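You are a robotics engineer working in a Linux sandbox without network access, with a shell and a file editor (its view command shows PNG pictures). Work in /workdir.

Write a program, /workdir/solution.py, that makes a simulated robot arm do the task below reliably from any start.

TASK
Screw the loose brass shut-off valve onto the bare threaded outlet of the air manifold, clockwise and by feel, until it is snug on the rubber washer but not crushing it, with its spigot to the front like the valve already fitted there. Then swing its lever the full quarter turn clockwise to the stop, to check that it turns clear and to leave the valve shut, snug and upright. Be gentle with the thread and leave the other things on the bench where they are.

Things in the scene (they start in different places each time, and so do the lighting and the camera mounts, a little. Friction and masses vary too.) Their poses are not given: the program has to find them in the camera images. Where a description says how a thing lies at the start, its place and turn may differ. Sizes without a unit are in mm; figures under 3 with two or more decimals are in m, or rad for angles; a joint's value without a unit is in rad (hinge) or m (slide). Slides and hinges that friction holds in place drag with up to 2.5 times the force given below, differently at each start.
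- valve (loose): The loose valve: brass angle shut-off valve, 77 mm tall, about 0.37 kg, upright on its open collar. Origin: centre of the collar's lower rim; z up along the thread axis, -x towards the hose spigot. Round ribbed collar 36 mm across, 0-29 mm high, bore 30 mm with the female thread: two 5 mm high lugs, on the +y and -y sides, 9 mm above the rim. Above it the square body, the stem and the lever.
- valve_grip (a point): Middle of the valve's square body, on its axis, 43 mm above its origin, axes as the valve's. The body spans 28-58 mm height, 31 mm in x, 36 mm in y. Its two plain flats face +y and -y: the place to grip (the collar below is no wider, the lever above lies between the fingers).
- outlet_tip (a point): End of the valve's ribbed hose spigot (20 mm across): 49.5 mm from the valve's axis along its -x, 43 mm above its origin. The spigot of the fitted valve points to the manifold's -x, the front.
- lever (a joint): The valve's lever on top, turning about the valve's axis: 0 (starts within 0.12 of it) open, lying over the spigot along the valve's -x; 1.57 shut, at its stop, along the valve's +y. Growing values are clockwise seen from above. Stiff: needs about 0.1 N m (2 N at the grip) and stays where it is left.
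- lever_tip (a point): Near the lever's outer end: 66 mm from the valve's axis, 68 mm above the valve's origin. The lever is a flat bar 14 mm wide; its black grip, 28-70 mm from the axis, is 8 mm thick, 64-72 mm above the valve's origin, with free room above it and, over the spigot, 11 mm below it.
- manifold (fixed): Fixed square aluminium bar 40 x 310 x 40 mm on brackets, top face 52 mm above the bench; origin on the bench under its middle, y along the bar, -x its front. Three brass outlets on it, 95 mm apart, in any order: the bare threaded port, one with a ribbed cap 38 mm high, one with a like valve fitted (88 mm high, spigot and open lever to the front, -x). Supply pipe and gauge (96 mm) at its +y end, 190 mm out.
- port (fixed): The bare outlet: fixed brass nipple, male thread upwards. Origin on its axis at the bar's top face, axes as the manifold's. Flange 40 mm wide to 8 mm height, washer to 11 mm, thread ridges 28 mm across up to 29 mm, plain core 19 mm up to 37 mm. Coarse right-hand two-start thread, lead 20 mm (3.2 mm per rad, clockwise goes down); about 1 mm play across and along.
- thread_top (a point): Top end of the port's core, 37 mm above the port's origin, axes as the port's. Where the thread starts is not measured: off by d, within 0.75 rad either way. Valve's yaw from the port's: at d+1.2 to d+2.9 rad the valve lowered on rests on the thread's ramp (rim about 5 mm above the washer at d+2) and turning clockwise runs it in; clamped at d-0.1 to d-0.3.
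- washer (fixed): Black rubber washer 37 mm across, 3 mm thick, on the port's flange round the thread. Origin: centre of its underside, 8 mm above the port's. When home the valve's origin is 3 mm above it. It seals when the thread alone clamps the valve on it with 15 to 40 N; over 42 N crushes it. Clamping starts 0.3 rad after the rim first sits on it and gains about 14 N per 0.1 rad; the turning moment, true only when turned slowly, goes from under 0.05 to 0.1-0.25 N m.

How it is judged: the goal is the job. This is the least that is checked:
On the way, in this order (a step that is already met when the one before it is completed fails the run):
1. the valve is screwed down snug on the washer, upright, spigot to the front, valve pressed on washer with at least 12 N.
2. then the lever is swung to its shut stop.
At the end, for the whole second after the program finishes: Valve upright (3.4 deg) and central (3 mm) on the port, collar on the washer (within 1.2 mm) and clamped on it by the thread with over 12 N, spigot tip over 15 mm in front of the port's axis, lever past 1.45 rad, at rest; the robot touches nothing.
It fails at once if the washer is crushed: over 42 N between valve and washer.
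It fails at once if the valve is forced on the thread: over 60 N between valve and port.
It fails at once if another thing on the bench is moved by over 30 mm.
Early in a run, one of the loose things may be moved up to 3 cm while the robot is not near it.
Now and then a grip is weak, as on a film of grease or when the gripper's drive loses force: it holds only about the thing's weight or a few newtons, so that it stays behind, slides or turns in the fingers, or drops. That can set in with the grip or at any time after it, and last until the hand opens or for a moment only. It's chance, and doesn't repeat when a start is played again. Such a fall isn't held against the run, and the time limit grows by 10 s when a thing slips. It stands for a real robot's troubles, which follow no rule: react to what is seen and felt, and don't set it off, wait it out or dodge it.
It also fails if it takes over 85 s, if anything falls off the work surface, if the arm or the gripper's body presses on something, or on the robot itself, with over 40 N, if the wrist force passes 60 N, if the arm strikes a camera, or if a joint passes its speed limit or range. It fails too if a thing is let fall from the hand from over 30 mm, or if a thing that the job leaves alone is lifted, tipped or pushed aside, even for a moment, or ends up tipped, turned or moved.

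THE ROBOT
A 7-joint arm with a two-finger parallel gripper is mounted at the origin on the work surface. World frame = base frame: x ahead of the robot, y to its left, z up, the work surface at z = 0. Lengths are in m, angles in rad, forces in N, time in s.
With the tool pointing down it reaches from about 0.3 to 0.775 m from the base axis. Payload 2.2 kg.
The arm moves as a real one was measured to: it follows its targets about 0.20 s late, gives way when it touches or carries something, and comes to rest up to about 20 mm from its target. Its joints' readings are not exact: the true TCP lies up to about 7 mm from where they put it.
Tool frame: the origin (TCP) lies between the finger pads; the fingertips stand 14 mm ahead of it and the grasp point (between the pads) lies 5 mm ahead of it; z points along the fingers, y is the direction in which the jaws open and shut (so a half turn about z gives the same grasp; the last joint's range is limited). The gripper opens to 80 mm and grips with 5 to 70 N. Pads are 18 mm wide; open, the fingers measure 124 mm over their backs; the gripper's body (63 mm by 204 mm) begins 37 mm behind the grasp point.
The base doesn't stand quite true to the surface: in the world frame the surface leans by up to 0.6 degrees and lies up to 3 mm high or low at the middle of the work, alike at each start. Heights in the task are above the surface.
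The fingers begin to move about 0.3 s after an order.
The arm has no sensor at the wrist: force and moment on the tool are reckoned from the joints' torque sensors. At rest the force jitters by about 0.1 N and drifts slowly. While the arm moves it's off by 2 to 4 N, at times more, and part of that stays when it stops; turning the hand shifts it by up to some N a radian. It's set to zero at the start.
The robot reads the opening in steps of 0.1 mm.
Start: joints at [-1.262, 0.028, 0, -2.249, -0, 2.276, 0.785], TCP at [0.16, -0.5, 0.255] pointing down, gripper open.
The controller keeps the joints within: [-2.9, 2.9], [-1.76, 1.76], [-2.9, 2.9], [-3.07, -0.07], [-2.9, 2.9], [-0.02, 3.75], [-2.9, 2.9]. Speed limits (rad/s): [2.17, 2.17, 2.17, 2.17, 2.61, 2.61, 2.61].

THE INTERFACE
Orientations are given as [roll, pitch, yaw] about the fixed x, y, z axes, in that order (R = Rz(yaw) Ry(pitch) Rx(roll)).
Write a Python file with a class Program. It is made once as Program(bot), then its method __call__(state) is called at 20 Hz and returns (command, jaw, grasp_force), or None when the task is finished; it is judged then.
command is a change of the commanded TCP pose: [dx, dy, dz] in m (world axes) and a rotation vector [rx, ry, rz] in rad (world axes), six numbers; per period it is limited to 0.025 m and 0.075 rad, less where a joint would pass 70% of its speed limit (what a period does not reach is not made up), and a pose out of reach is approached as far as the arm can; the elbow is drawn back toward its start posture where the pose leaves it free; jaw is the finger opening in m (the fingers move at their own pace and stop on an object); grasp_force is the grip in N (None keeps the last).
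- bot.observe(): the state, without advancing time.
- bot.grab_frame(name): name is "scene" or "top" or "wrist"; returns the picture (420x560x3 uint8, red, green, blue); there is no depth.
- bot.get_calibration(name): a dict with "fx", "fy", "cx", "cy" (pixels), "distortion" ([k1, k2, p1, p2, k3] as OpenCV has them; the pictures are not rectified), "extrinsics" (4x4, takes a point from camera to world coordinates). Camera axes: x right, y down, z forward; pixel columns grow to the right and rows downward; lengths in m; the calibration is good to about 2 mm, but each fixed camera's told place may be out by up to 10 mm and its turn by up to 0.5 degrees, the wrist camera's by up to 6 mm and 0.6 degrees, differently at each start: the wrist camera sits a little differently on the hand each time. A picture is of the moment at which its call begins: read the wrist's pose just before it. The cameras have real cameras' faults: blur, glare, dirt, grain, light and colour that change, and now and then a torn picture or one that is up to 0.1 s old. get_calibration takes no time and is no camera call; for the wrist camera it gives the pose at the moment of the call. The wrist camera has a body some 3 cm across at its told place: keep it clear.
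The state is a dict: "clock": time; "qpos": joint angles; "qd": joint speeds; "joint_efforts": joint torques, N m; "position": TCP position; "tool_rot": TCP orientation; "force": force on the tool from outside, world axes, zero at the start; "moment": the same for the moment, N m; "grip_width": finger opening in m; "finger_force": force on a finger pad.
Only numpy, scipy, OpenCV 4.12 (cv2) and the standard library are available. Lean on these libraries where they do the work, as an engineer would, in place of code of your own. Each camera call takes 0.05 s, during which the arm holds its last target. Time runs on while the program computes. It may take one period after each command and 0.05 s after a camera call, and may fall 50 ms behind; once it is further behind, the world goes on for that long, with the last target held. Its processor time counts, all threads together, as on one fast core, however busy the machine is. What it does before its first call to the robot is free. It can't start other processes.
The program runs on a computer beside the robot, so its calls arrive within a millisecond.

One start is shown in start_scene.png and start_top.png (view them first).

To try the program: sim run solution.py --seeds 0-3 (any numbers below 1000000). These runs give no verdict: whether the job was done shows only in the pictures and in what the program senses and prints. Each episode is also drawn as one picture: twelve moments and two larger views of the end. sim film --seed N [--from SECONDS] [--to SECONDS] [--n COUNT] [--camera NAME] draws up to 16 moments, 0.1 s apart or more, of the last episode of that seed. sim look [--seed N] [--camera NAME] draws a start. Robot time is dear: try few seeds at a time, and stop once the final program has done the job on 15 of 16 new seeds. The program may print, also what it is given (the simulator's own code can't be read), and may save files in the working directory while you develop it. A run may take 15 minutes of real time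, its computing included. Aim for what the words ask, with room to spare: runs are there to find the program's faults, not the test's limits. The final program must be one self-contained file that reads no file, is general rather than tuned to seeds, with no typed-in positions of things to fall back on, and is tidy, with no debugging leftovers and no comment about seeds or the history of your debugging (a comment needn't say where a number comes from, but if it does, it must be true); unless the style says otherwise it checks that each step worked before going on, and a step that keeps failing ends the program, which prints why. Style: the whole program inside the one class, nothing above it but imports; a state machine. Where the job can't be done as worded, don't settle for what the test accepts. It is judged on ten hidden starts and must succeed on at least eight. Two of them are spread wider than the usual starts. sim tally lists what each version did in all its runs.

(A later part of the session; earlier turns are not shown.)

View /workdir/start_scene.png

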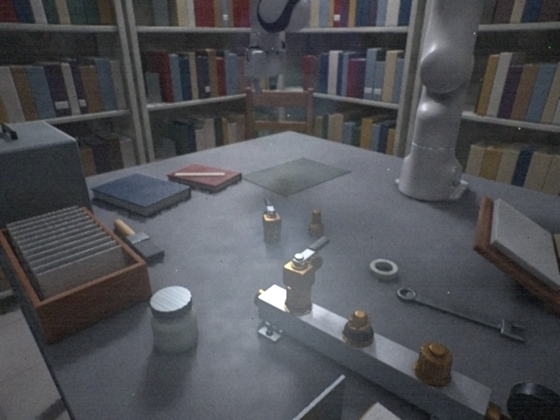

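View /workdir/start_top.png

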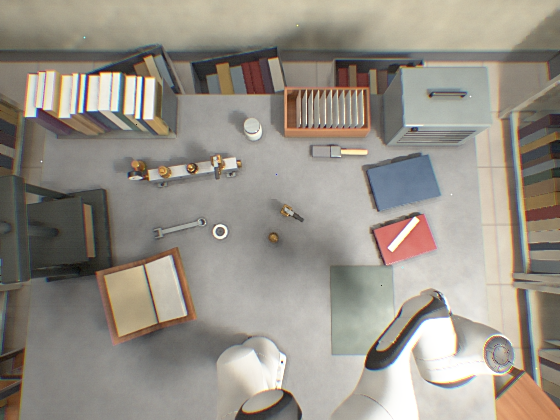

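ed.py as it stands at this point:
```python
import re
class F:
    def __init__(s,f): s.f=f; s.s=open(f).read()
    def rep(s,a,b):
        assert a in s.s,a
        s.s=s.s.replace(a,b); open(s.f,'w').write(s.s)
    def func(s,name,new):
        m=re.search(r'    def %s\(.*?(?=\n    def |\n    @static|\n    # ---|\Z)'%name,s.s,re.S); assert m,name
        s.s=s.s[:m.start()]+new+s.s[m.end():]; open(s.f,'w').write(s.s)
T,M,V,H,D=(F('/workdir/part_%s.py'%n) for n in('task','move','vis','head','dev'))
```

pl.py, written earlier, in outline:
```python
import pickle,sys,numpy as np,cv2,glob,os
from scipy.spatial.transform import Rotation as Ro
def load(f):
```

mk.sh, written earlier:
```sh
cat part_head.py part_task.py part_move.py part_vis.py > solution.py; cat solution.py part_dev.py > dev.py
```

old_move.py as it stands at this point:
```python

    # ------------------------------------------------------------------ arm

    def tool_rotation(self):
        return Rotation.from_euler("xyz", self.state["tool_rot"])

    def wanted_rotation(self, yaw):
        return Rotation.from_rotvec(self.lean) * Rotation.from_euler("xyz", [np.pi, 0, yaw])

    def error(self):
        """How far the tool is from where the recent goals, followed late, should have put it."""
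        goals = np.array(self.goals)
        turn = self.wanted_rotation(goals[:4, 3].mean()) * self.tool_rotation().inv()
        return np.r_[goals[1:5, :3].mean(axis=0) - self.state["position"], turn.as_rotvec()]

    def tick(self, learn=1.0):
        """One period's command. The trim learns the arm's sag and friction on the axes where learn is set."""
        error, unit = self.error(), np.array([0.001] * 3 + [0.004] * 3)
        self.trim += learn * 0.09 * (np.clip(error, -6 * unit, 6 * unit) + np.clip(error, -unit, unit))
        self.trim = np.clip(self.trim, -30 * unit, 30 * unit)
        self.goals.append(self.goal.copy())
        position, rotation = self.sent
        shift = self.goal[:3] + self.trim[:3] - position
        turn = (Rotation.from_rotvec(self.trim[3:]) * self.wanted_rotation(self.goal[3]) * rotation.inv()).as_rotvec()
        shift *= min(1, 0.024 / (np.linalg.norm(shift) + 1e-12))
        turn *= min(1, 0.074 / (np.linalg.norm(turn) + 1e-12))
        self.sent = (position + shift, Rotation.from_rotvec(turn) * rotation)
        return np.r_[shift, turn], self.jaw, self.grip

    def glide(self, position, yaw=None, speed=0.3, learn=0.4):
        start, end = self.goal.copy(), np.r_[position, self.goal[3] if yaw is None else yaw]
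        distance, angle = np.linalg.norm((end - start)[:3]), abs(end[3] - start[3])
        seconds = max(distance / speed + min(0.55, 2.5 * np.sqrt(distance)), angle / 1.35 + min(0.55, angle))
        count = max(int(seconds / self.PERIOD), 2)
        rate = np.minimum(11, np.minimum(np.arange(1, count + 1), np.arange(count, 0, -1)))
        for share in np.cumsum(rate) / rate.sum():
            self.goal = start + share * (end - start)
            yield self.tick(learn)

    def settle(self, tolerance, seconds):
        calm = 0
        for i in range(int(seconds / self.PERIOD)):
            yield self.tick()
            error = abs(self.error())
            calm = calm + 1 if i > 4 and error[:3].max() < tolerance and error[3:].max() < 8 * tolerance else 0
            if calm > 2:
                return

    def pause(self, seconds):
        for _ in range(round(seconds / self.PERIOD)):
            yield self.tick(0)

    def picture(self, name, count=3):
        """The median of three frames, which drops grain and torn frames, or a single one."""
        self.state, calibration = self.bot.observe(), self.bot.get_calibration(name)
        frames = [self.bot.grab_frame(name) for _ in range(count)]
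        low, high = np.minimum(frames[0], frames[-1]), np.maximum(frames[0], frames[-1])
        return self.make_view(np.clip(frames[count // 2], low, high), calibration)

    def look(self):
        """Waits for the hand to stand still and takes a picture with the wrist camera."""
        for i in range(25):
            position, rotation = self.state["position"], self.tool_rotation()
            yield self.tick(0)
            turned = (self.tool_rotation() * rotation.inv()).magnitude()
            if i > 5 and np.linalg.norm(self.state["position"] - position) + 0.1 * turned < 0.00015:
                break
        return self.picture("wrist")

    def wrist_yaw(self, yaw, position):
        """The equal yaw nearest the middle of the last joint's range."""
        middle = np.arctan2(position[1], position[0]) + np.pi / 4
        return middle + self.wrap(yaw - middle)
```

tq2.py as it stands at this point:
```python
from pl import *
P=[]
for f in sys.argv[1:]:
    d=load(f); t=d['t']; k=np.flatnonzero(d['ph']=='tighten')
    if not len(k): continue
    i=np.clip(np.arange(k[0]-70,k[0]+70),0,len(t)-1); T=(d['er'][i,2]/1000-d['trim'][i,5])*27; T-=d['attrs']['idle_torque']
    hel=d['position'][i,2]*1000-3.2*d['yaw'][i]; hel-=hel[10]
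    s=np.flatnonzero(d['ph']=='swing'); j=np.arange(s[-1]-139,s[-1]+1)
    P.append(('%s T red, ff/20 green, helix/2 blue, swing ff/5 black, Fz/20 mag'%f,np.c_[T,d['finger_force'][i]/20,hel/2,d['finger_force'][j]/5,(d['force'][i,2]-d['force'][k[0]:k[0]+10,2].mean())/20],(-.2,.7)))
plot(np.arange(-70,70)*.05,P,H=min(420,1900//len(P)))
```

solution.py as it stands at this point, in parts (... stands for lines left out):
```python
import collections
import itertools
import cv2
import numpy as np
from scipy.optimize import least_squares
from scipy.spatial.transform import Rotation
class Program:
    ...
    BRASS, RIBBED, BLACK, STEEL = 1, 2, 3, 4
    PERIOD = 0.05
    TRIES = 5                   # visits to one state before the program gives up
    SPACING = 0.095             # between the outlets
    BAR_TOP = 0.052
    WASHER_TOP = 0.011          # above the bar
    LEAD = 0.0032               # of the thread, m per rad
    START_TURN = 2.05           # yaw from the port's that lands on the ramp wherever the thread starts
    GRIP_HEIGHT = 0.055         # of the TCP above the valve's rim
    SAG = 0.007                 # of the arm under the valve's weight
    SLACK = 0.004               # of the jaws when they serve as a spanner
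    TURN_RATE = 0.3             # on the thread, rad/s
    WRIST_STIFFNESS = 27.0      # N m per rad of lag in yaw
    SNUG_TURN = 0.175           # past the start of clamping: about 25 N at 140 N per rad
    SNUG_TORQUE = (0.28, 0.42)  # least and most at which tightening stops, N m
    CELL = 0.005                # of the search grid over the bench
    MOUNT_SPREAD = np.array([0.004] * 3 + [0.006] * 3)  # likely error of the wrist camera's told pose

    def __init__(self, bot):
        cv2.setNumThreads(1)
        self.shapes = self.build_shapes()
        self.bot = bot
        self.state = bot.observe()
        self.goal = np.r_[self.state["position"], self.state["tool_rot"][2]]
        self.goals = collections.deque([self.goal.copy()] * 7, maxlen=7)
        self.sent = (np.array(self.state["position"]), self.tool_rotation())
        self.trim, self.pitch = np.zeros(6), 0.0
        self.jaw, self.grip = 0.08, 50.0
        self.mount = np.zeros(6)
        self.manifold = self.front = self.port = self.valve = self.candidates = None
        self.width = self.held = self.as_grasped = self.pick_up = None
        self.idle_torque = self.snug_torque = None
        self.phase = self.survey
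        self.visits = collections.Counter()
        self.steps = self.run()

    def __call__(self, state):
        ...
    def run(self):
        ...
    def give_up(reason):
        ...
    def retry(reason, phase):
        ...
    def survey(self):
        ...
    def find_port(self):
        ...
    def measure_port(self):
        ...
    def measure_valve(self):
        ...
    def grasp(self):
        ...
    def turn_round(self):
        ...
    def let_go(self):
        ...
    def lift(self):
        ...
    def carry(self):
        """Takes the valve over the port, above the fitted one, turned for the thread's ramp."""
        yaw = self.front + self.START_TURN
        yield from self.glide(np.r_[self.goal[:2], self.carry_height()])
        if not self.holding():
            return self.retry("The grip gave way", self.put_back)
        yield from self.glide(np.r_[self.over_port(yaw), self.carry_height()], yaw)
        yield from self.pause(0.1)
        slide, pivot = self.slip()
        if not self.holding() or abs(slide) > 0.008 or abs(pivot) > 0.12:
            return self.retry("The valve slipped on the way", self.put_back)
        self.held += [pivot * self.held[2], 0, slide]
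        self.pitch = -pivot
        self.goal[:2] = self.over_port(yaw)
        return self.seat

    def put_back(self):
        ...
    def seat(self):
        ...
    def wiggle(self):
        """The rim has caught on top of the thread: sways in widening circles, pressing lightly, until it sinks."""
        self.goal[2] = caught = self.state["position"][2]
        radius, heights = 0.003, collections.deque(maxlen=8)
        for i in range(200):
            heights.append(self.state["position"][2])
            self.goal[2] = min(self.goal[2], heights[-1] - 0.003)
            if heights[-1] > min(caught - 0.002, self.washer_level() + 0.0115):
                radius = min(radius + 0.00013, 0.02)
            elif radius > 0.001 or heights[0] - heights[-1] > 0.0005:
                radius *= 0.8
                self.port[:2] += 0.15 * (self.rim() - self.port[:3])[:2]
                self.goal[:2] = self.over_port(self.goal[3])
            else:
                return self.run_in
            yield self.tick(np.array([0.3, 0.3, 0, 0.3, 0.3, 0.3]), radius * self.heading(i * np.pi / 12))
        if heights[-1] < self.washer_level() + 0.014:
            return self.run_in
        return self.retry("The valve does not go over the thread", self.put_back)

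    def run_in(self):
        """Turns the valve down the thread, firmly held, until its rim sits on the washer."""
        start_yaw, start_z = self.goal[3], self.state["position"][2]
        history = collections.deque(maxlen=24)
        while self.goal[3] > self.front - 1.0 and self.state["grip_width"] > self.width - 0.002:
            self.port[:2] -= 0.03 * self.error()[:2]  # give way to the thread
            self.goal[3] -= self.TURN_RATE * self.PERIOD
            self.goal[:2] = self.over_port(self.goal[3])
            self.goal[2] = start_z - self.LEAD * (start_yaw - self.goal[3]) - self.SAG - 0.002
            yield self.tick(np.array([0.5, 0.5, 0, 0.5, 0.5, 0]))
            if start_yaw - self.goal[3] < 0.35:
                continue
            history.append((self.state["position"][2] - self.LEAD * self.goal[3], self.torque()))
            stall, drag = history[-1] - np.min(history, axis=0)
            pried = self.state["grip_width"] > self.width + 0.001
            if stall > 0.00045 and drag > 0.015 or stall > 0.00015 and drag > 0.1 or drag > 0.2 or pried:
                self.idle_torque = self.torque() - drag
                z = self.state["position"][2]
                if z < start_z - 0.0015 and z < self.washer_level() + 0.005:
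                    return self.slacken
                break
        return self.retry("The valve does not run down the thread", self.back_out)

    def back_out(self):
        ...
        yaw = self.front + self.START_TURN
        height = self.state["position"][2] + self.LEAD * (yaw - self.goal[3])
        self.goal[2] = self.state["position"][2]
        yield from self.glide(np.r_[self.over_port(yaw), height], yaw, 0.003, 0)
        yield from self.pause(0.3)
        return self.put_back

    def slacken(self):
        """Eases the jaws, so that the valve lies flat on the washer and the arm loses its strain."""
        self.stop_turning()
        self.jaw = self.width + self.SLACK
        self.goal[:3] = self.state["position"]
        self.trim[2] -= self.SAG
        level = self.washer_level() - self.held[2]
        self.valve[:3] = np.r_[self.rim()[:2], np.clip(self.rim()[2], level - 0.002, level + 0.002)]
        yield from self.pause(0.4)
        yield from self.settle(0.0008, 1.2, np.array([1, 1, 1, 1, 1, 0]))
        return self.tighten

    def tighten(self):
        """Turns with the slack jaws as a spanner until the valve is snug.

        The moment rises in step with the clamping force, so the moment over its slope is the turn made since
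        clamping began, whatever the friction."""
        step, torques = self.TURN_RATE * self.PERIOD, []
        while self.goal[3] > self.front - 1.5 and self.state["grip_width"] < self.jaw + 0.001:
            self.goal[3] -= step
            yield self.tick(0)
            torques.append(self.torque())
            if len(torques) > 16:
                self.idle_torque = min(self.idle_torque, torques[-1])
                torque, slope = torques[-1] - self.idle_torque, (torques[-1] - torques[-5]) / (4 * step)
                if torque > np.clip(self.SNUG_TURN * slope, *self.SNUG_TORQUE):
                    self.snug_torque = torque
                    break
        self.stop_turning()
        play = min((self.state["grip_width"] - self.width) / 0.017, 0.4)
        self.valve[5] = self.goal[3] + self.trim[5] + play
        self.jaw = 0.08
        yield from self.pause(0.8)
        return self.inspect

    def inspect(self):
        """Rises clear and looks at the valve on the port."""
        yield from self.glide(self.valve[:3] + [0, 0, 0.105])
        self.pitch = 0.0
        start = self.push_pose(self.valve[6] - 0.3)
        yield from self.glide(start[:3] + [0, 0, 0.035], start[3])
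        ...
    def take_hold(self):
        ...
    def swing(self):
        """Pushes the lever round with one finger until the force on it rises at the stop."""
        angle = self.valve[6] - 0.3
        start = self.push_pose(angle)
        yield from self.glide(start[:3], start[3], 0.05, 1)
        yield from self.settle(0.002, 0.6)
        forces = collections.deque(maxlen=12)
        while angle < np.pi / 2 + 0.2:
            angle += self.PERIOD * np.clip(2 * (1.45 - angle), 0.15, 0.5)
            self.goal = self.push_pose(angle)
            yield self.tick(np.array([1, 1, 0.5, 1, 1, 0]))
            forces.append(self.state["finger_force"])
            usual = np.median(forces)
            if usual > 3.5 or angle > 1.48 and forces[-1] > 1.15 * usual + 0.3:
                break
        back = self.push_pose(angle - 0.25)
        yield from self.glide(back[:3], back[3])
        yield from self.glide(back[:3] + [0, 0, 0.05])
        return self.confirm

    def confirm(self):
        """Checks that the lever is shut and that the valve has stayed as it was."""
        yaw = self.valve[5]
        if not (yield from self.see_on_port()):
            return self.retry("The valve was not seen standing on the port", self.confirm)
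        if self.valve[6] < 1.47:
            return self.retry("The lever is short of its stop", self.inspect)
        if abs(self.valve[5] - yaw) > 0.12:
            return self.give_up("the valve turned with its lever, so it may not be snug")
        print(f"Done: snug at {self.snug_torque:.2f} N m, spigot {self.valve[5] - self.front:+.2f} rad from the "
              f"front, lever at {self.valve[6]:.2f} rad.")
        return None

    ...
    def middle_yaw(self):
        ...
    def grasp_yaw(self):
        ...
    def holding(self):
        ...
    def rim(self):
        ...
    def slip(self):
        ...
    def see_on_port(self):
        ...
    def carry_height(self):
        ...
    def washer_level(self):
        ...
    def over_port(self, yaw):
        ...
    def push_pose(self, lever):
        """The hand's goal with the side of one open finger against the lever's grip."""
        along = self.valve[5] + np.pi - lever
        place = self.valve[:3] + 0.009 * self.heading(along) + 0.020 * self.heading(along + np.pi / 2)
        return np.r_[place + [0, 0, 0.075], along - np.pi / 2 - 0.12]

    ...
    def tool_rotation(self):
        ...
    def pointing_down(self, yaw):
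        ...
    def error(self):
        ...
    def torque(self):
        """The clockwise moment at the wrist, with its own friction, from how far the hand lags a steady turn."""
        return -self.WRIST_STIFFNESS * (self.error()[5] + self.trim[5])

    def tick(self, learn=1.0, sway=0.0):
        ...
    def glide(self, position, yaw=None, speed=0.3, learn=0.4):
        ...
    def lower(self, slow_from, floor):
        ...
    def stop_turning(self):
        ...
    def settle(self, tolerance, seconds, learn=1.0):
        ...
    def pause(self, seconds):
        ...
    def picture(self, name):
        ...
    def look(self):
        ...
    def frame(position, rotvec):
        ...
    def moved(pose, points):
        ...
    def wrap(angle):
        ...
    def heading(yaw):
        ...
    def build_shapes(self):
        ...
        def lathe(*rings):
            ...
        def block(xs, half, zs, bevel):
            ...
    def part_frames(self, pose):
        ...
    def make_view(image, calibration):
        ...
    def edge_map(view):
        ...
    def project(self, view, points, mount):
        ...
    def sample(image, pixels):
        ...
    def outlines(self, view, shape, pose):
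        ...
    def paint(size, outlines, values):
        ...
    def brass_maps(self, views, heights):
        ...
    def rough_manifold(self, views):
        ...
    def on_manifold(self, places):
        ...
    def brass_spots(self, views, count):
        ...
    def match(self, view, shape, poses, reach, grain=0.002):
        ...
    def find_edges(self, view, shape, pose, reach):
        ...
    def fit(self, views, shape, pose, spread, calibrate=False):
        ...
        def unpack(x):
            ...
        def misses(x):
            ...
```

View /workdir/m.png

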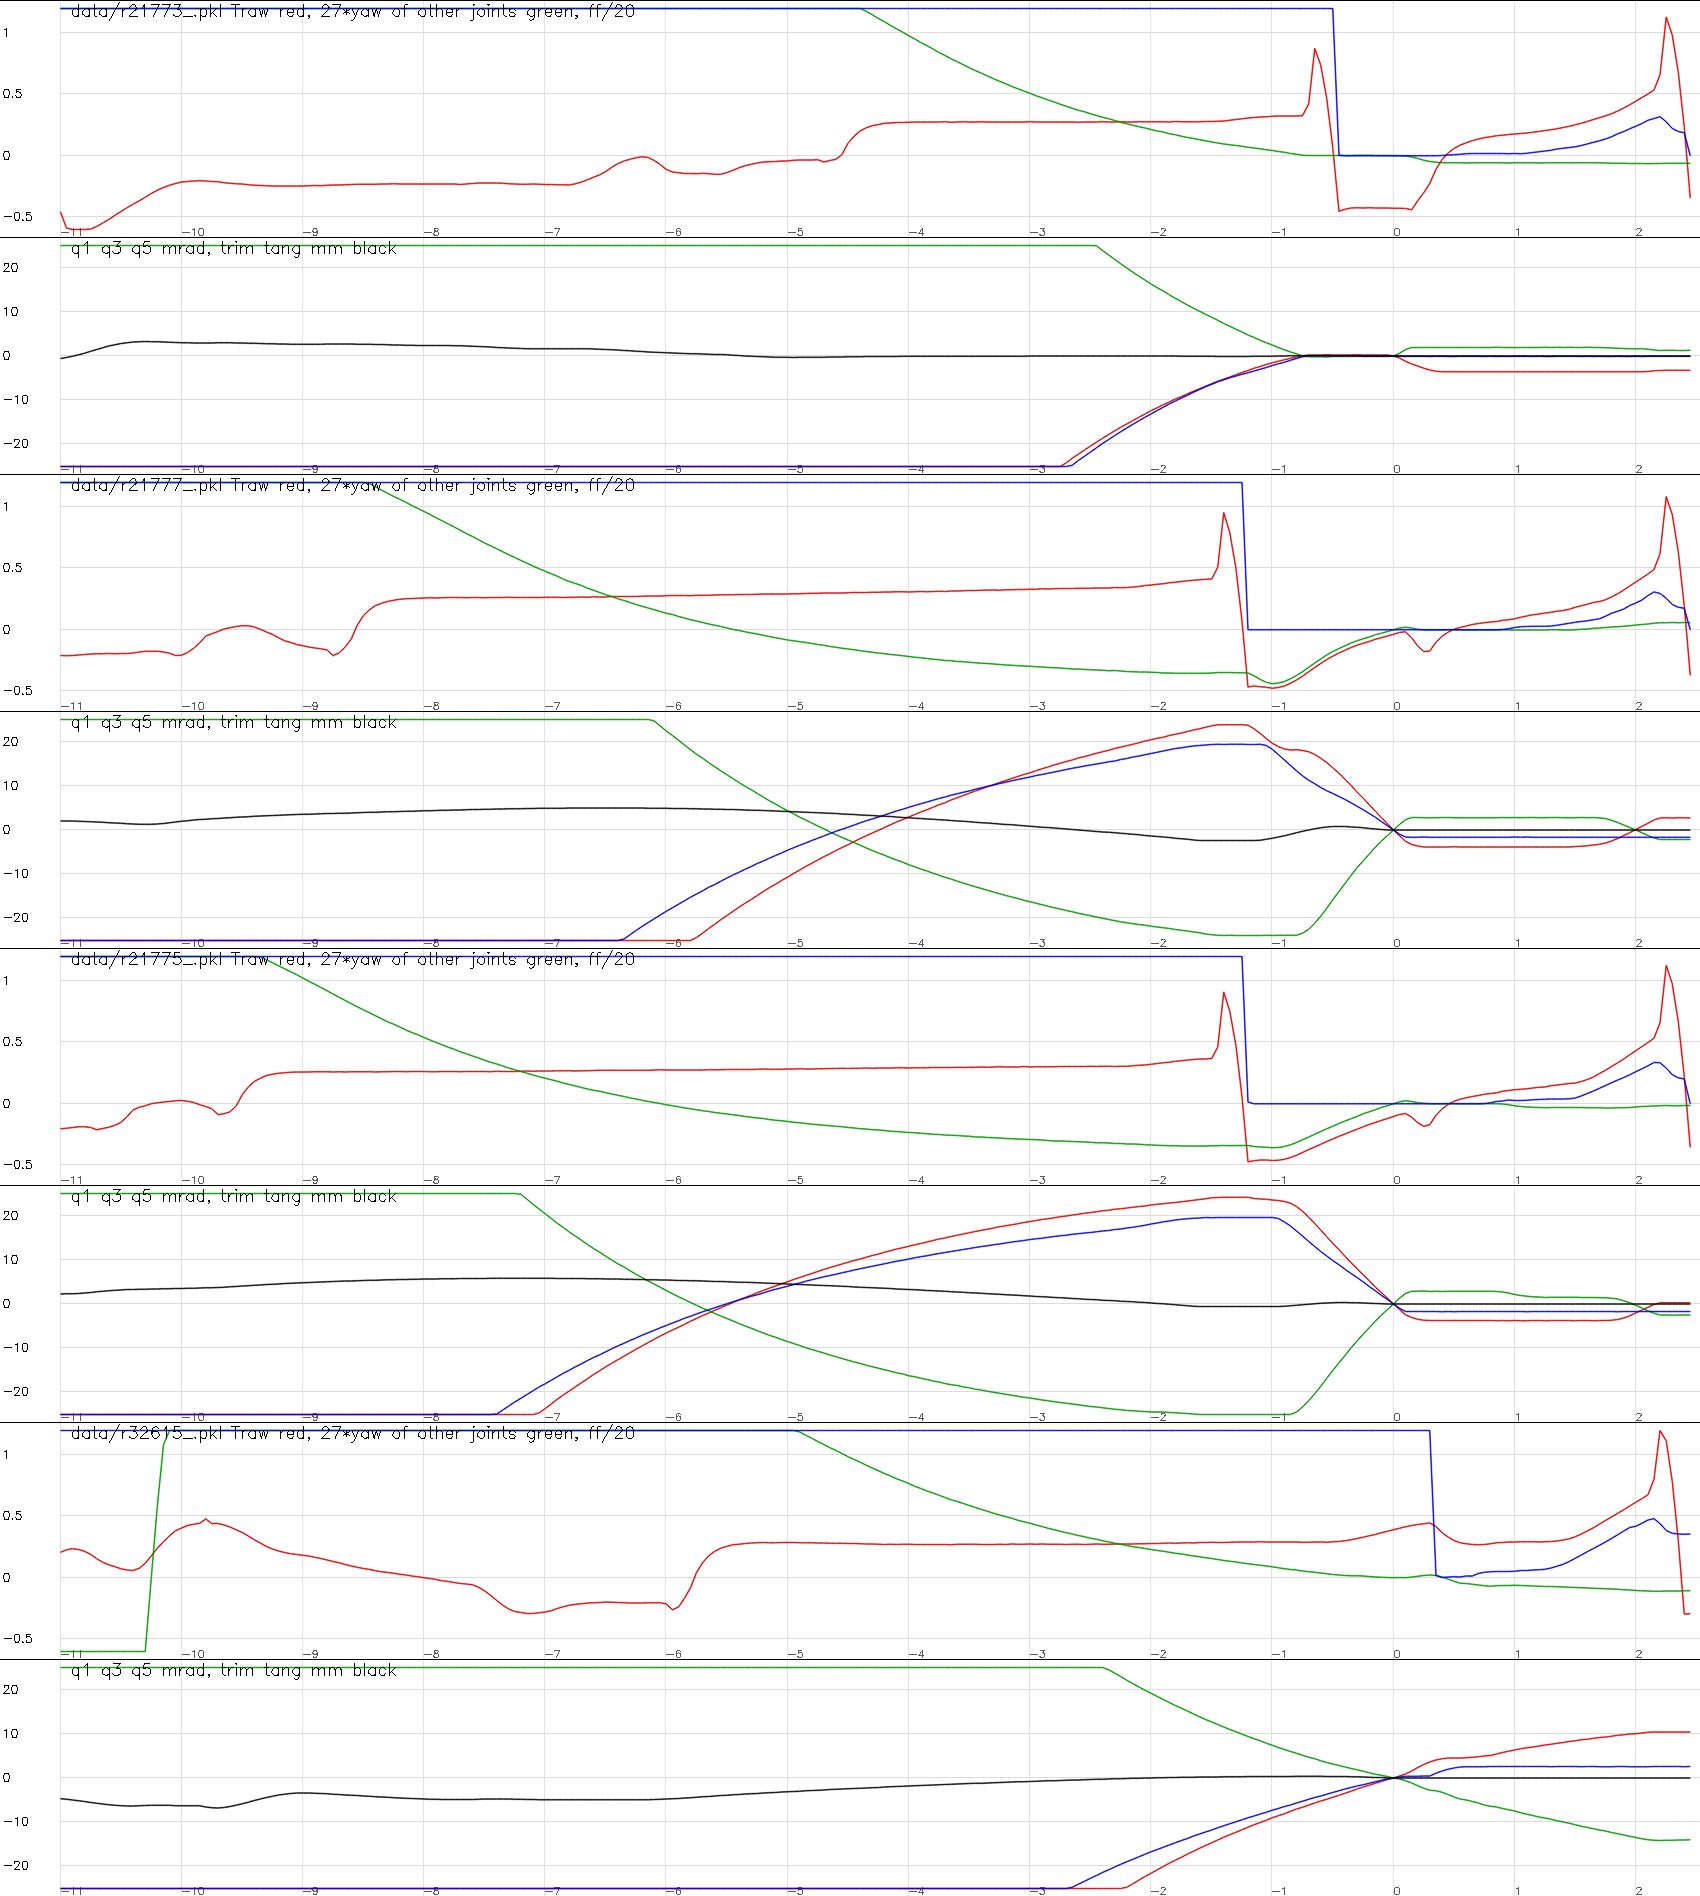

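```bash
cd /workdir && python3 - <<'E'
from ed import *
T.func('slacken','''    def slacken(self):
        """Eases the jaws, so that the valve lies flat on the washer and the hand's tilt no longer binds it."""
        self.jaw = self.width + self.SLACK
        self.goal[2] = self.state["position"][2]
        self.trim[2] -= self.SAG - 0.002
        level = self.washer_level() - self.held[2]
        self.valve[:3] = np.r_[self.rim()[:2], np.clip(self.rim()[2], level - 0.002, level + 0.002)]
        yield self.turn_on(0)
        return self.tighten
''')
T.func('tighten','''    def tighten(self):
        """Turns on with the slack jaws as a spanner until the valve is snug.

        The moment rises in step with the clamping force, so the moment over its slope is the turn made since
        clamping began, whatever the friction."""
        for _ in range(9):
            yield self.turn_on(0)
        torques, idle = [], np.inf
        while self.goal[3] > self.front - 1.5 and self.state["grip_width"] < self.jaw + 0.001:
            yield self.turn_on(0)
            torques.append(self.torque())
            idle = min(torques[-1], min(torques) + 0.1 if self.state["finger_force"] < 1 else idle)
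            if len(torques) > 4:
                slope = (torques[-1] - torques[-5]) / (4 * self.TURN_RATE * self.PERIOD)
                if torques[-1] - idle > np.clip(self.SNUG_TURN * slope, *self.SNUG_TORQUE):
                    self.snug_torque = torques[-1] - idle
                    break
        self.goal[3] += self.wrap(self.state["tool_rot"][2] - self.goal[3])
        self.valve[5] = self.goal[3] + min((self.state["grip_width"] - self.width) / 0.017, 0.4)
        self.goal[3] -= self.trim[5]
        self.jaw = 0.08
        yield from self.pause(0.8)
        return self.inspect
''')
T.rep("""            self.goal[3] -= self.TURN_RATE * self.PERIOD
            self.goal[:2] = self.over_port""","""            self.goal[:2] = self.over_port""")
T.rep("yield self.tick(np.array([0.5, 0.5, 0, 0.5, 0.5, 0]))","yield self.turn_on(np.array([0.5, 0.5, 0, 0.5, 0.5, 0]))")
T.rep("                self.idle_torque = self.torque() - drag\n","")
T.rep("""            if usual > 3.5 or angle > 1.48 and forces[-1] > 1.15 * usual + 0.3:
                break
""","""            at_stop = angle > 1.48 and forces[-1] > 1.15 * usual + 0.3
            if at_stop or usual > 3.5:
                break
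""")
T.rep("""        return self.confirm

    def confirm""","""        return self.confirm if at_stop else self.retry("The lever's stop was not felt", self.inspect)

    def confirm""")
T.rep("self.valve[6] < 1.47","self.valve[6] < 1.4")
T.rep("""        forces = collections.deque(maxlen=12)
        while angle < np.pi / 2 + 0.2:""","""        forces, at_stop = collections.deque(maxlen=12), False
        while angle < np.pi / 2 + 0.25:""")
M.func('stop_turning','''    def turn_on(self, learn):
        """One period of steady clockwise turning."""
        self.goal[3] -= self.TURN_RATE * self.PERIOD
        return self.tick(learn)
''')
M.func('settle','''    def settle(self, tolerance, seconds):
        """Waits, at most for the given time, until the hand is at its goal."""
        calm = 0
        for i in range(int(seconds / self.PERIOD)):
            yield self.tick()
            error = abs(self.error())
            calm = calm + 1 if i > 4 and error[:3].max() < tolerance and error[3:].max() < 8 * tolerance else 0
            if calm > 2:
                return
''')
M.rep("(self.error()[5] + self.trim[5])","self.error()[5]")
H.rep("self.idle_torque = self.snug_torque","self.snug_torque")
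H.rep("SNUG_TURN = 0.175           # past the start of clamping: about 25 N at 140 N per rad","SNUG_TURN = 0.165           # past the start of clamping: 23 N at 140 N per rad")
H.rep("(0.28, 0.42)","(0.28, 0.39)")
H.rep("SLACK = 0.004 ","SLACK = 0.0035")
from pl import *
P=[]
for f in ['data/r21773_.pkl','data/r21777_.pkl','data/r21775_.pkl']:
    d=load(f); m=np.flatnonzero(d['ph']=='swing')[:150]
    P.append(('ep xyz, ff black',np.c_[d['ep'][m],d['finger_force'][m]],(-8,8))); P.append(('force',d['force'][m]))
plot(np.arange(150)*.05,P,H=250)
E
sh mk.sh; python3 -m pyflakes solution.py
```

View /workdir/m.png

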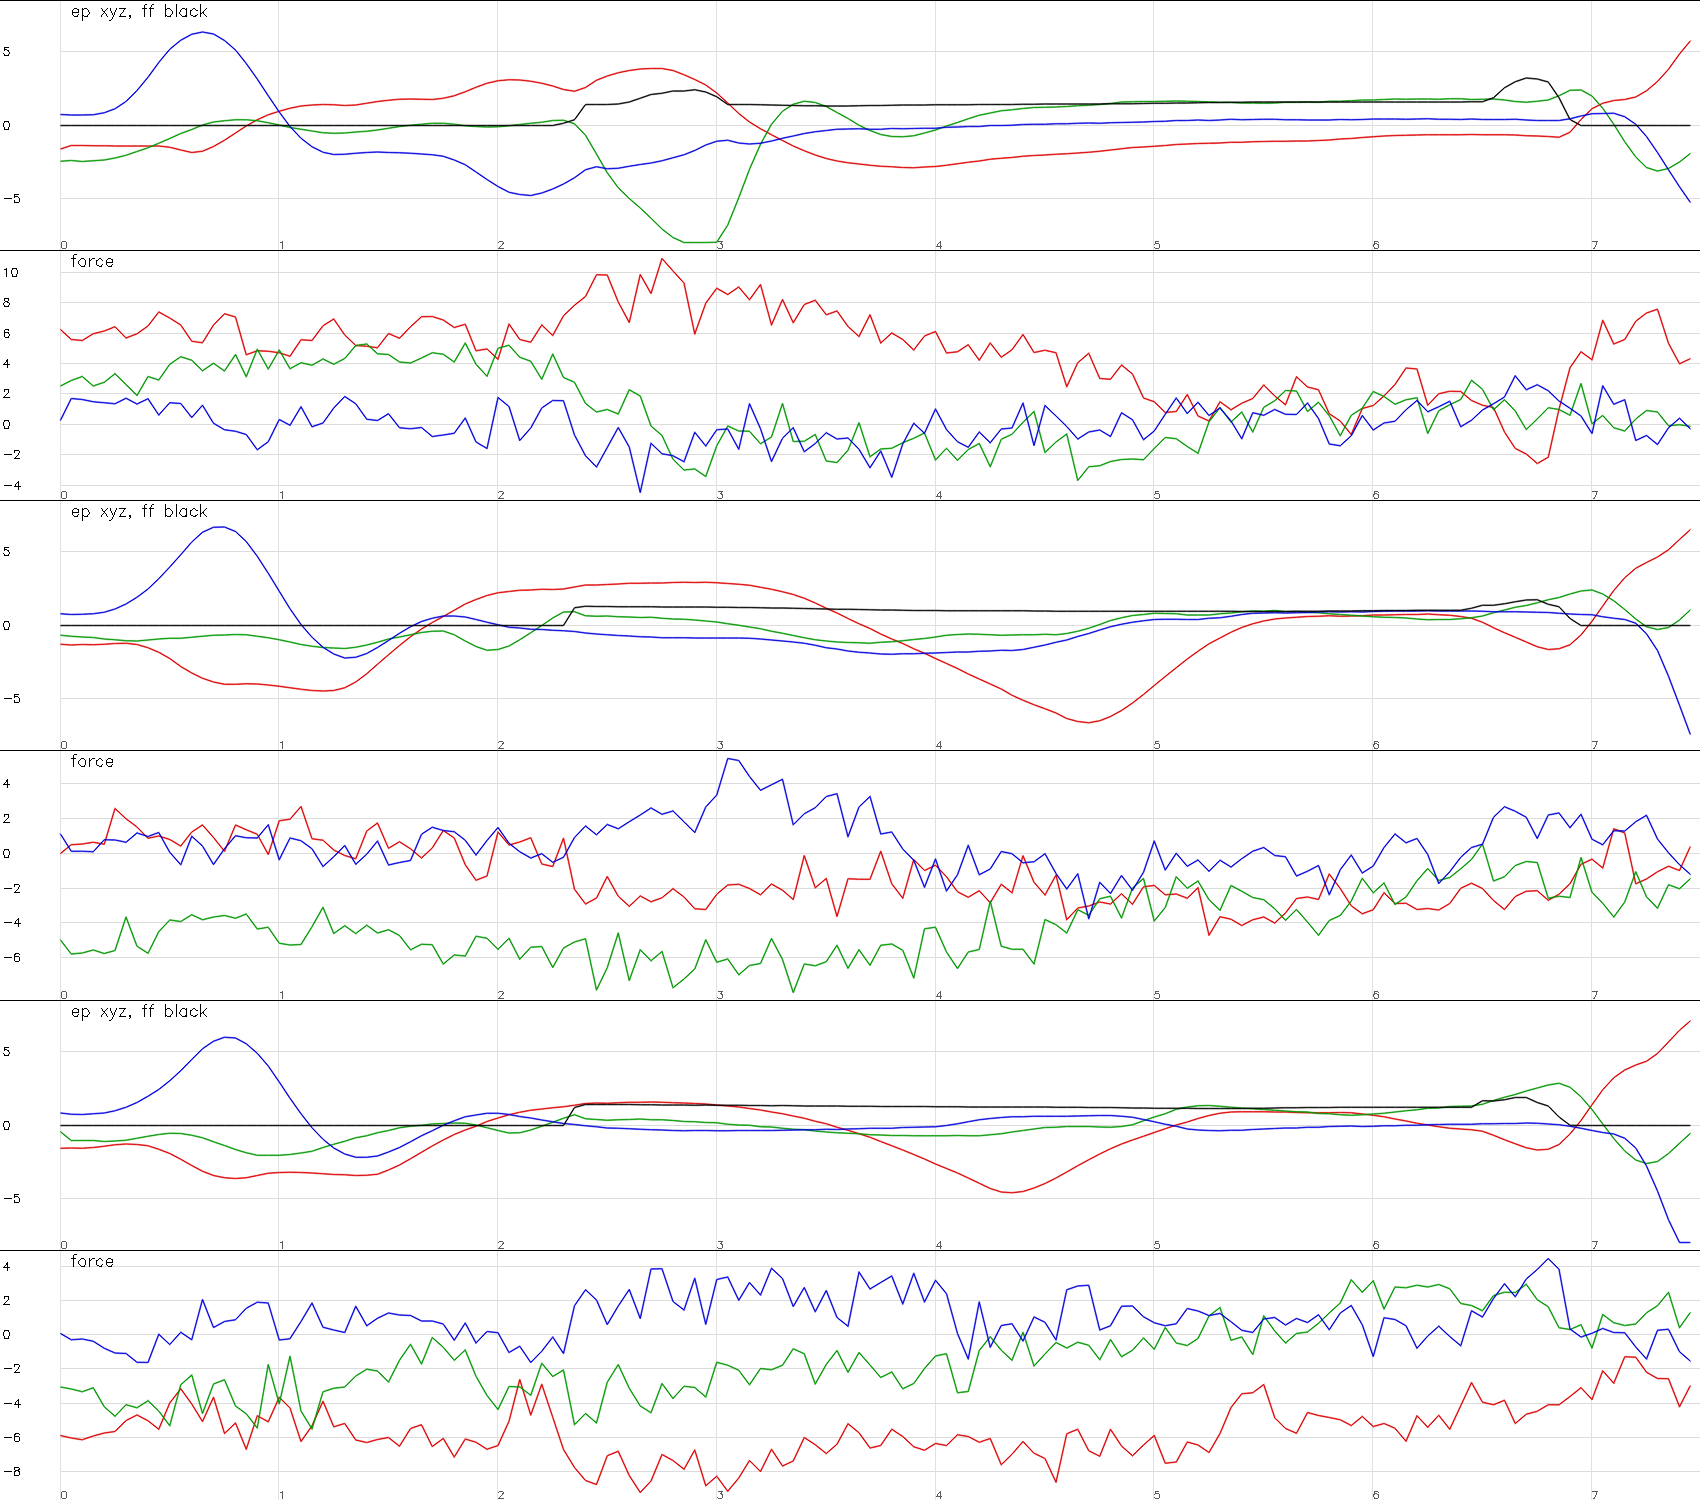

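```bash
cd /workdir && python3 - <<'E'
from ed import *
T.rep("place + [0, 0, 0.075]","place + [0, 0, 0.077]")
E
sh mk.sh; sim run dev.py --seeds 8-11 | tee out.txt; python3 - <<'E'
s=open('/workdir/tq2.py').read().replace("T=(d['er'][i,2]/1000-d['trim'][i,5])*27; T-=d['attrs']['idle_torque']","T=(d['er'][i,2]/1000-d['trim'][i,5])*27-.27")
open('/workdir/tq2.py','w').write(s)
E
python3 tq2.py $(grep -o 'data/r.*pkl' out.txt)
```

View /workdir/m.png

```text
seed 8: ran (53.93 s, 1.23 s of it while the program computed)
  peaks (forces smoothed over 0.04 s; joint_speed as a share of its limit): {'wrist_N': 6.71, 'joint_speed': 0.5}
  printed:
    log data/r28765_.pkl
    [0.0] survey 
       match valve 0.61 [ 0.4071 -0.0523  3.1416  0.    ]
       match valve 0.76 [ 0.4935 -0.372   0.9425  0.    ]
       match valve 0.48 [ 0.5708 -0.0774  0.      0.    ]
       match valve 0.22 [0.2115 0.2417 2.1991 0.    ]
    [3.0] find_port 
    [5.9] measure_port 
       fit port 2 0.98 [0.5422 0.1778 0.0569 0.     0.     0.12   0.    ]
    [11.3] measure_valve 
       match valve 0.84 [ 0.4996 -0.3638  0.7925  0.    ]
       fit valve 1 0.78 [ 0.501  -0.3628  0.0003  0.      0.      0.862   0.0472]
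       fit valve 2 0.68 [ 0.5018 -0.3623  0.0005  0.      0.      0.879   0.0574]
    [17.1] grasp 
    [20.2] lift 
       slip [-0. -0.]
    [20.9] carry 
       slip [-0. -0.]
    [24.5] seat ('rim 97.4 yaw 2.05', array([0.5308, 0.1751, 0.1616]), array([0.5422, 0.1778]))
    [27.7] wiggle ('rim 16.8 yaw 2.05', array([0.5438, 0.1782, 0.081 ]), array([0.5422, 0.1778]))
    [30.0] run_in ('rim 7.7 yaw 2.03', array([0.5412, 0.1762, 0.0719]), array([0.5413, 0.1764]))
    [38.0] slacken 
    [38.0] tighten 
    [40.7] inspect 
       match fitted 0.89 [ 0.5411  0.1784 -0.525   0.08  ]
       fit fitted 1 0.65 [ 0.541   0.1774  0.0646  0.      0.     -0.5728  0.047 ]
    [43.8] swing 
    [51.8] confirm 
       match fitted 0.82 [ 0.541   0.1774 -0.5728  1.52  ]
       fit fitted 1 0.67 [ 0.5421  0.1774  0.0664  0.      0.     -0.5645  1.5508]
    Done: snug at 0.37 N m, spigot -0.66 rad from the front, lever at 1.55 rad.
    [52.2] end 
seed 9: ran (48.99 s, 1.34 s of it while the program computed)
  peaks (forces smoothed over 0.04 s; joint_speed as a share of its limit): {'wrist_N': 11.95, 'joint_speed': 0.5}
  printed:
    log data/r28767_.pkl
    [0.0] survey 
       match valve 0.8 [ 0.6048 -0.1795  1.2566  0.    ]
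       match valve 0.52 [0.6613 0.2254 1.885  0.    ]
       match valve 0.34 [ 0.6774 -0.0668  5.969   0.    ]
       match valve 0.43 [ 0.4265 -0.0433  2.5133  0.    ]
       match valve 0.28 [0.2537 0.2464 2.5133 0.    ]
    [3.1] find_port 
    [6.6] measure_port 
       fit port 2 1.0 [0.6579 0.095  0.0576 0.     0.     0.16   0.    ]
    [11.2] measure_valve 
       match valve 0.85 [ 0.6043 -0.1654  1.2566  0.    ]
       fit valve 1 0.82 [ 0.6044 -0.1648  0.0011  0.      0.      1.3741  0.0902]
       fit valve 2 0.77 [ 0.6048 -0.1641  0.002   0.      0.      1.3926  0.096 ]
    [17.0] grasp 
    [20.1] lift 
       slip [-0. -0.]
    [20.8] carry 
       slip [ 0.0003 -0.003 ]
    [23.5] seat ('rim 94.7 yaw 2.05', array([0.6503, 0.0948, 0.16  ]), array([0.6579, 0.095 ]))
    [27.5] run_in ('rim 4.3 yaw 2.03', array([0.6584, 0.094 , 0.0696]), array([0.6579, 0.0949]))
    [32.4] slacken 
    [32.5] tighten 
    [35.0] inspect 
       match fitted 0.72 [0.6567 0.0926 0.4231 0.16  ]
       fit fitted 1 0.7 [0.6568 0.0937 0.064  0.     0.     0.3995 0.1097]
    [38.7] swing 
    [46.8] confirm 
       match fitted 0.9 [0.6568 0.0937 0.3995 1.6   ]
       fit fitted 1 0.61 [0.6571 0.0944 0.0665 0.     0.     0.3865 1.5711]
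    Done: snug at 0.33 N m, spigot +0.30 rad from the front, lever at 1.57 rad.
    [47.3] end 
seed 10: ran (42.71 s, 3.81 s of it while the program computed)
  peaks (forces smoothed over 0.04 s; joint_speed as a share of its limit): {'wrist_N': 4.33, 'joint_speed': 0.5}
  printed:
    log data/r28769_.pkl
    [0.0] survey 
       match valve 0.6 [ 0.4073 -0.0332  4.3982  0.    ]
       match valve 0.74 [ 0.5327 -0.2006  5.0265  0.    ]
       match valve 0.38 [ 0.6155 -0.0689  5.6549  0.    ]
       match valve 0.32 [0.2428 0.2843 0.6283 0.    ]
    [3.1] find_port 
    [6.4] measure_port 
       fit port 2 0.99 [ 0.6579  0.1777  0.054   0.      0.     -0.16    0.    ]
    [11.9] measure_valve 
       match valve 0.84 [ 0.5468 -0.2204  5.1765  0.    ]
       fit valve 1 0.84 [ 0.5453 -0.2196 -0.0027  0.      0.      5.1953  0.0715]
       fit valve 2 0.8 [ 0.547  -0.2189 -0.0022  0.      0.      5.2033  0.0745]
    [17.2] grasp 
    [20.4] lift 
       slip [0.0031 0.2431]
    The valve slipped on lifting; going on with put_back.
    [21.1] put_back 
    [22.4] let_go 
    [23.8] measure_valve 
       match valve 0.43 [ 0.5902 -0.1787  4.9033  0.0745]
       match valve 0.48 [ 0.5833 -0.1557  2.3617  0.0745]
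       fit valve 1 0.14 [ 0.5818 -0.1554 -0.0091  0.      0.      2.3914  0.0893]
    That was not the upright valve; going on with measure_valve.
       match valve 0.56 [ 0.412  -0.0333  4.5482  0.    ]
       match valve 0.56 [ 0.412  -0.0333  4.5566  0.    ]
       fit valve 1 0.15 [ 0.4128 -0.0343 -0.0038  0.      0.      4.508  -0.0998]
    No upright valve was found; going on with survey.
    [28.2] survey 
       match valve 0.64 [ 0.6056 -0.1869  4.0841  0.    ]
       match valve 0.56 [ 0.4166 -0.0393  5.3407  0.    ]
       match valve 0.45 [0.3054 0.2842 0.6283 0.    ]
       match valve 0.0 [ 0.7324 -0.2818  5.969   0.    ]
       match valve 0.54 [0.2825 0.2829 0.9425 0.    ]
    [31.4] measure_valve 
       match valve 0.46 [ 0.6074 -0.155   3.9341  0.    ]
       match valve 0.49 [ 0.6089 -0.1565  5.5925  0.    ]
       fit valve 1 0.24 [ 0.6092 -0.1568  0.0013  0.      0.      5.6606  0.038 ]
    That was not the upright valve; going on with measure_valve.
       match valve 0.49 [ 0.4141 -0.0338  4.7407  0.    ]
       match valve 0.52 [ 0.4124 -0.0302  4.5991  0.    ]
       fit valve 1 0.13 [ 0.4123 -0.0319  0.0034  0.      0.      4.5748  0.0138]
    No upright valve was found; going on with survey.
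    [37.2] survey 
       match valve 0.53 [ 0.6063 -0.1624  1.2566  0.    ]
       match valve 0.57 [ 0.4168 -0.0381  0.      0.    ]
       match valve 0.39 [0.3346 0.3211 3.7699 0.    ]
       match valve 0.38 [0.2568 0.284  3.1416 0.    ]
       match valve 0.34 [ 0.7135 -0.3012  4.7124  0.    ]
    Stopped: measure_valve keeps failing.
    [40.5] end 
seed 11: ran (59.66 s, 2.91 s of it while the program computed)
  peaks (forces smoothed over 0.04 s; joint_speed as a share of its limit): {'wrist_N': 5.89, 'joint_speed': 0.68}
  printed:
    log data/r28770_.pkl
    [0.0] survey 
       match valve 0.81 [ 0.4284 -0.3869  0.      0.    ]
       match valve 0.54 [ 0.4238 -0.0862  0.9425  0.    ]
       match valve 0.52 [ 0.6413 -0.1851  5.6549  0.    ]
    [3.0] find_port 
    [6.3] measure_port 
       fit port 2 0.99 [ 0.6577 -0.1138  0.0544  0.      0.     -0.24    0.    ]
    [11.3] measure_valve 
       match valve 0.71 [ 0.4326 -0.3448  0.      0.    ]
       match valve 0.71 [ 0.4326 -0.3448  0.0084  0.    ]
       fit valve 1 0.34 [ 0.4318 -0.349  -0.0026  0.      0.      0.08    0.1227]
    That was not the upright valve; going on with measure_valve.
       match valve 0.45 [ 0.4258 -0.0718  1.2425  0.    ]
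       match valve 0.46 [ 0.425  -0.0736 -1.7491  0.    ]
       fit valve 1 0.08 [ 0.4276 -0.0727  0.0061  0.      0.     -1.8754 -0.0093]
    No upright valve was found; going on with survey.
    [16.4] survey 
       match valve 0.82 [ 0.4266 -0.362   0.      0.    ]
       match valve 0.42 [ 0.4299 -0.0881  2.1991  0.    ]
       match valve 0.51 [0.3541 0.3155 5.0265 0.    ]
       match valve 0.0 [ 0.77 -0.12  0.    0.  ]
       match valve 0.48 [0.2856 0.2674 3.4558 0.    ]
    [19.4] measure_valve 
       match valve 0.71 [ 0.4309 -0.3499  0.      0.    ]
       match valve 0.71 [ 0.4309 -0.3499  0.0084  0.    ]
       fit valve 1 0.73 [ 0.4312 -0.3503 -0.0029  0.      0.      0.1357  0.111 ]
       fit valve 2 0.73 [ 0.4324 -0.3486 -0.0031  0.      0.      0.1344  0.1082]
    [26.4] grasp 
    [29.6] lift 
       slip [-0. -0.]
    [30.3] carry 
       slip [0.0002 0.0098]
    [33.3] seat ('rim 95.0 yaw 2.05', array([ 0.6505, -0.1142,  0.1562]), array([ 0.6577, -0.1138]))
    [37.1] run_in ('rim 5.9 yaw 2.04', array([ 0.6575, -0.1131,  0.067 ]), array([ 0.6577, -0.1138]))
    [43.3] slacken 
    [43.3] tighten 
    [45.9] inspect 
       match fitted 0.78 [ 0.6573 -0.1146 -0.2489  0.16  ]
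       fit fitted 1 0.7 [ 0.6577 -0.1132  0.0618  0.      0.     -0.2844  0.1051]
    [49.6] swing 
    [57.6] confirm 
       match fitted 0.8 [ 0.6574 -0.1152 -0.2844  1.52  ]
       fit fitted 1 0.77 [ 0.6576 -0.1147  0.0624  0.      0.     -0.2768  1.5652]
    Done: snug at 0.30 N m, spigot -0.05 rad from the front, lever at 1.57 rad.
    [58.0] end 
seed 8 drawn, picture: /workdir/pics/film_26_8.png
seed 9 drawn, picture: /workdir/pics/film_26_9.png
seed 10 drawn, picture: /workdir/pics/film_26_10.png
seed 11 drawn, picture: /workdir/pics/film_26_11.png
4 run
```

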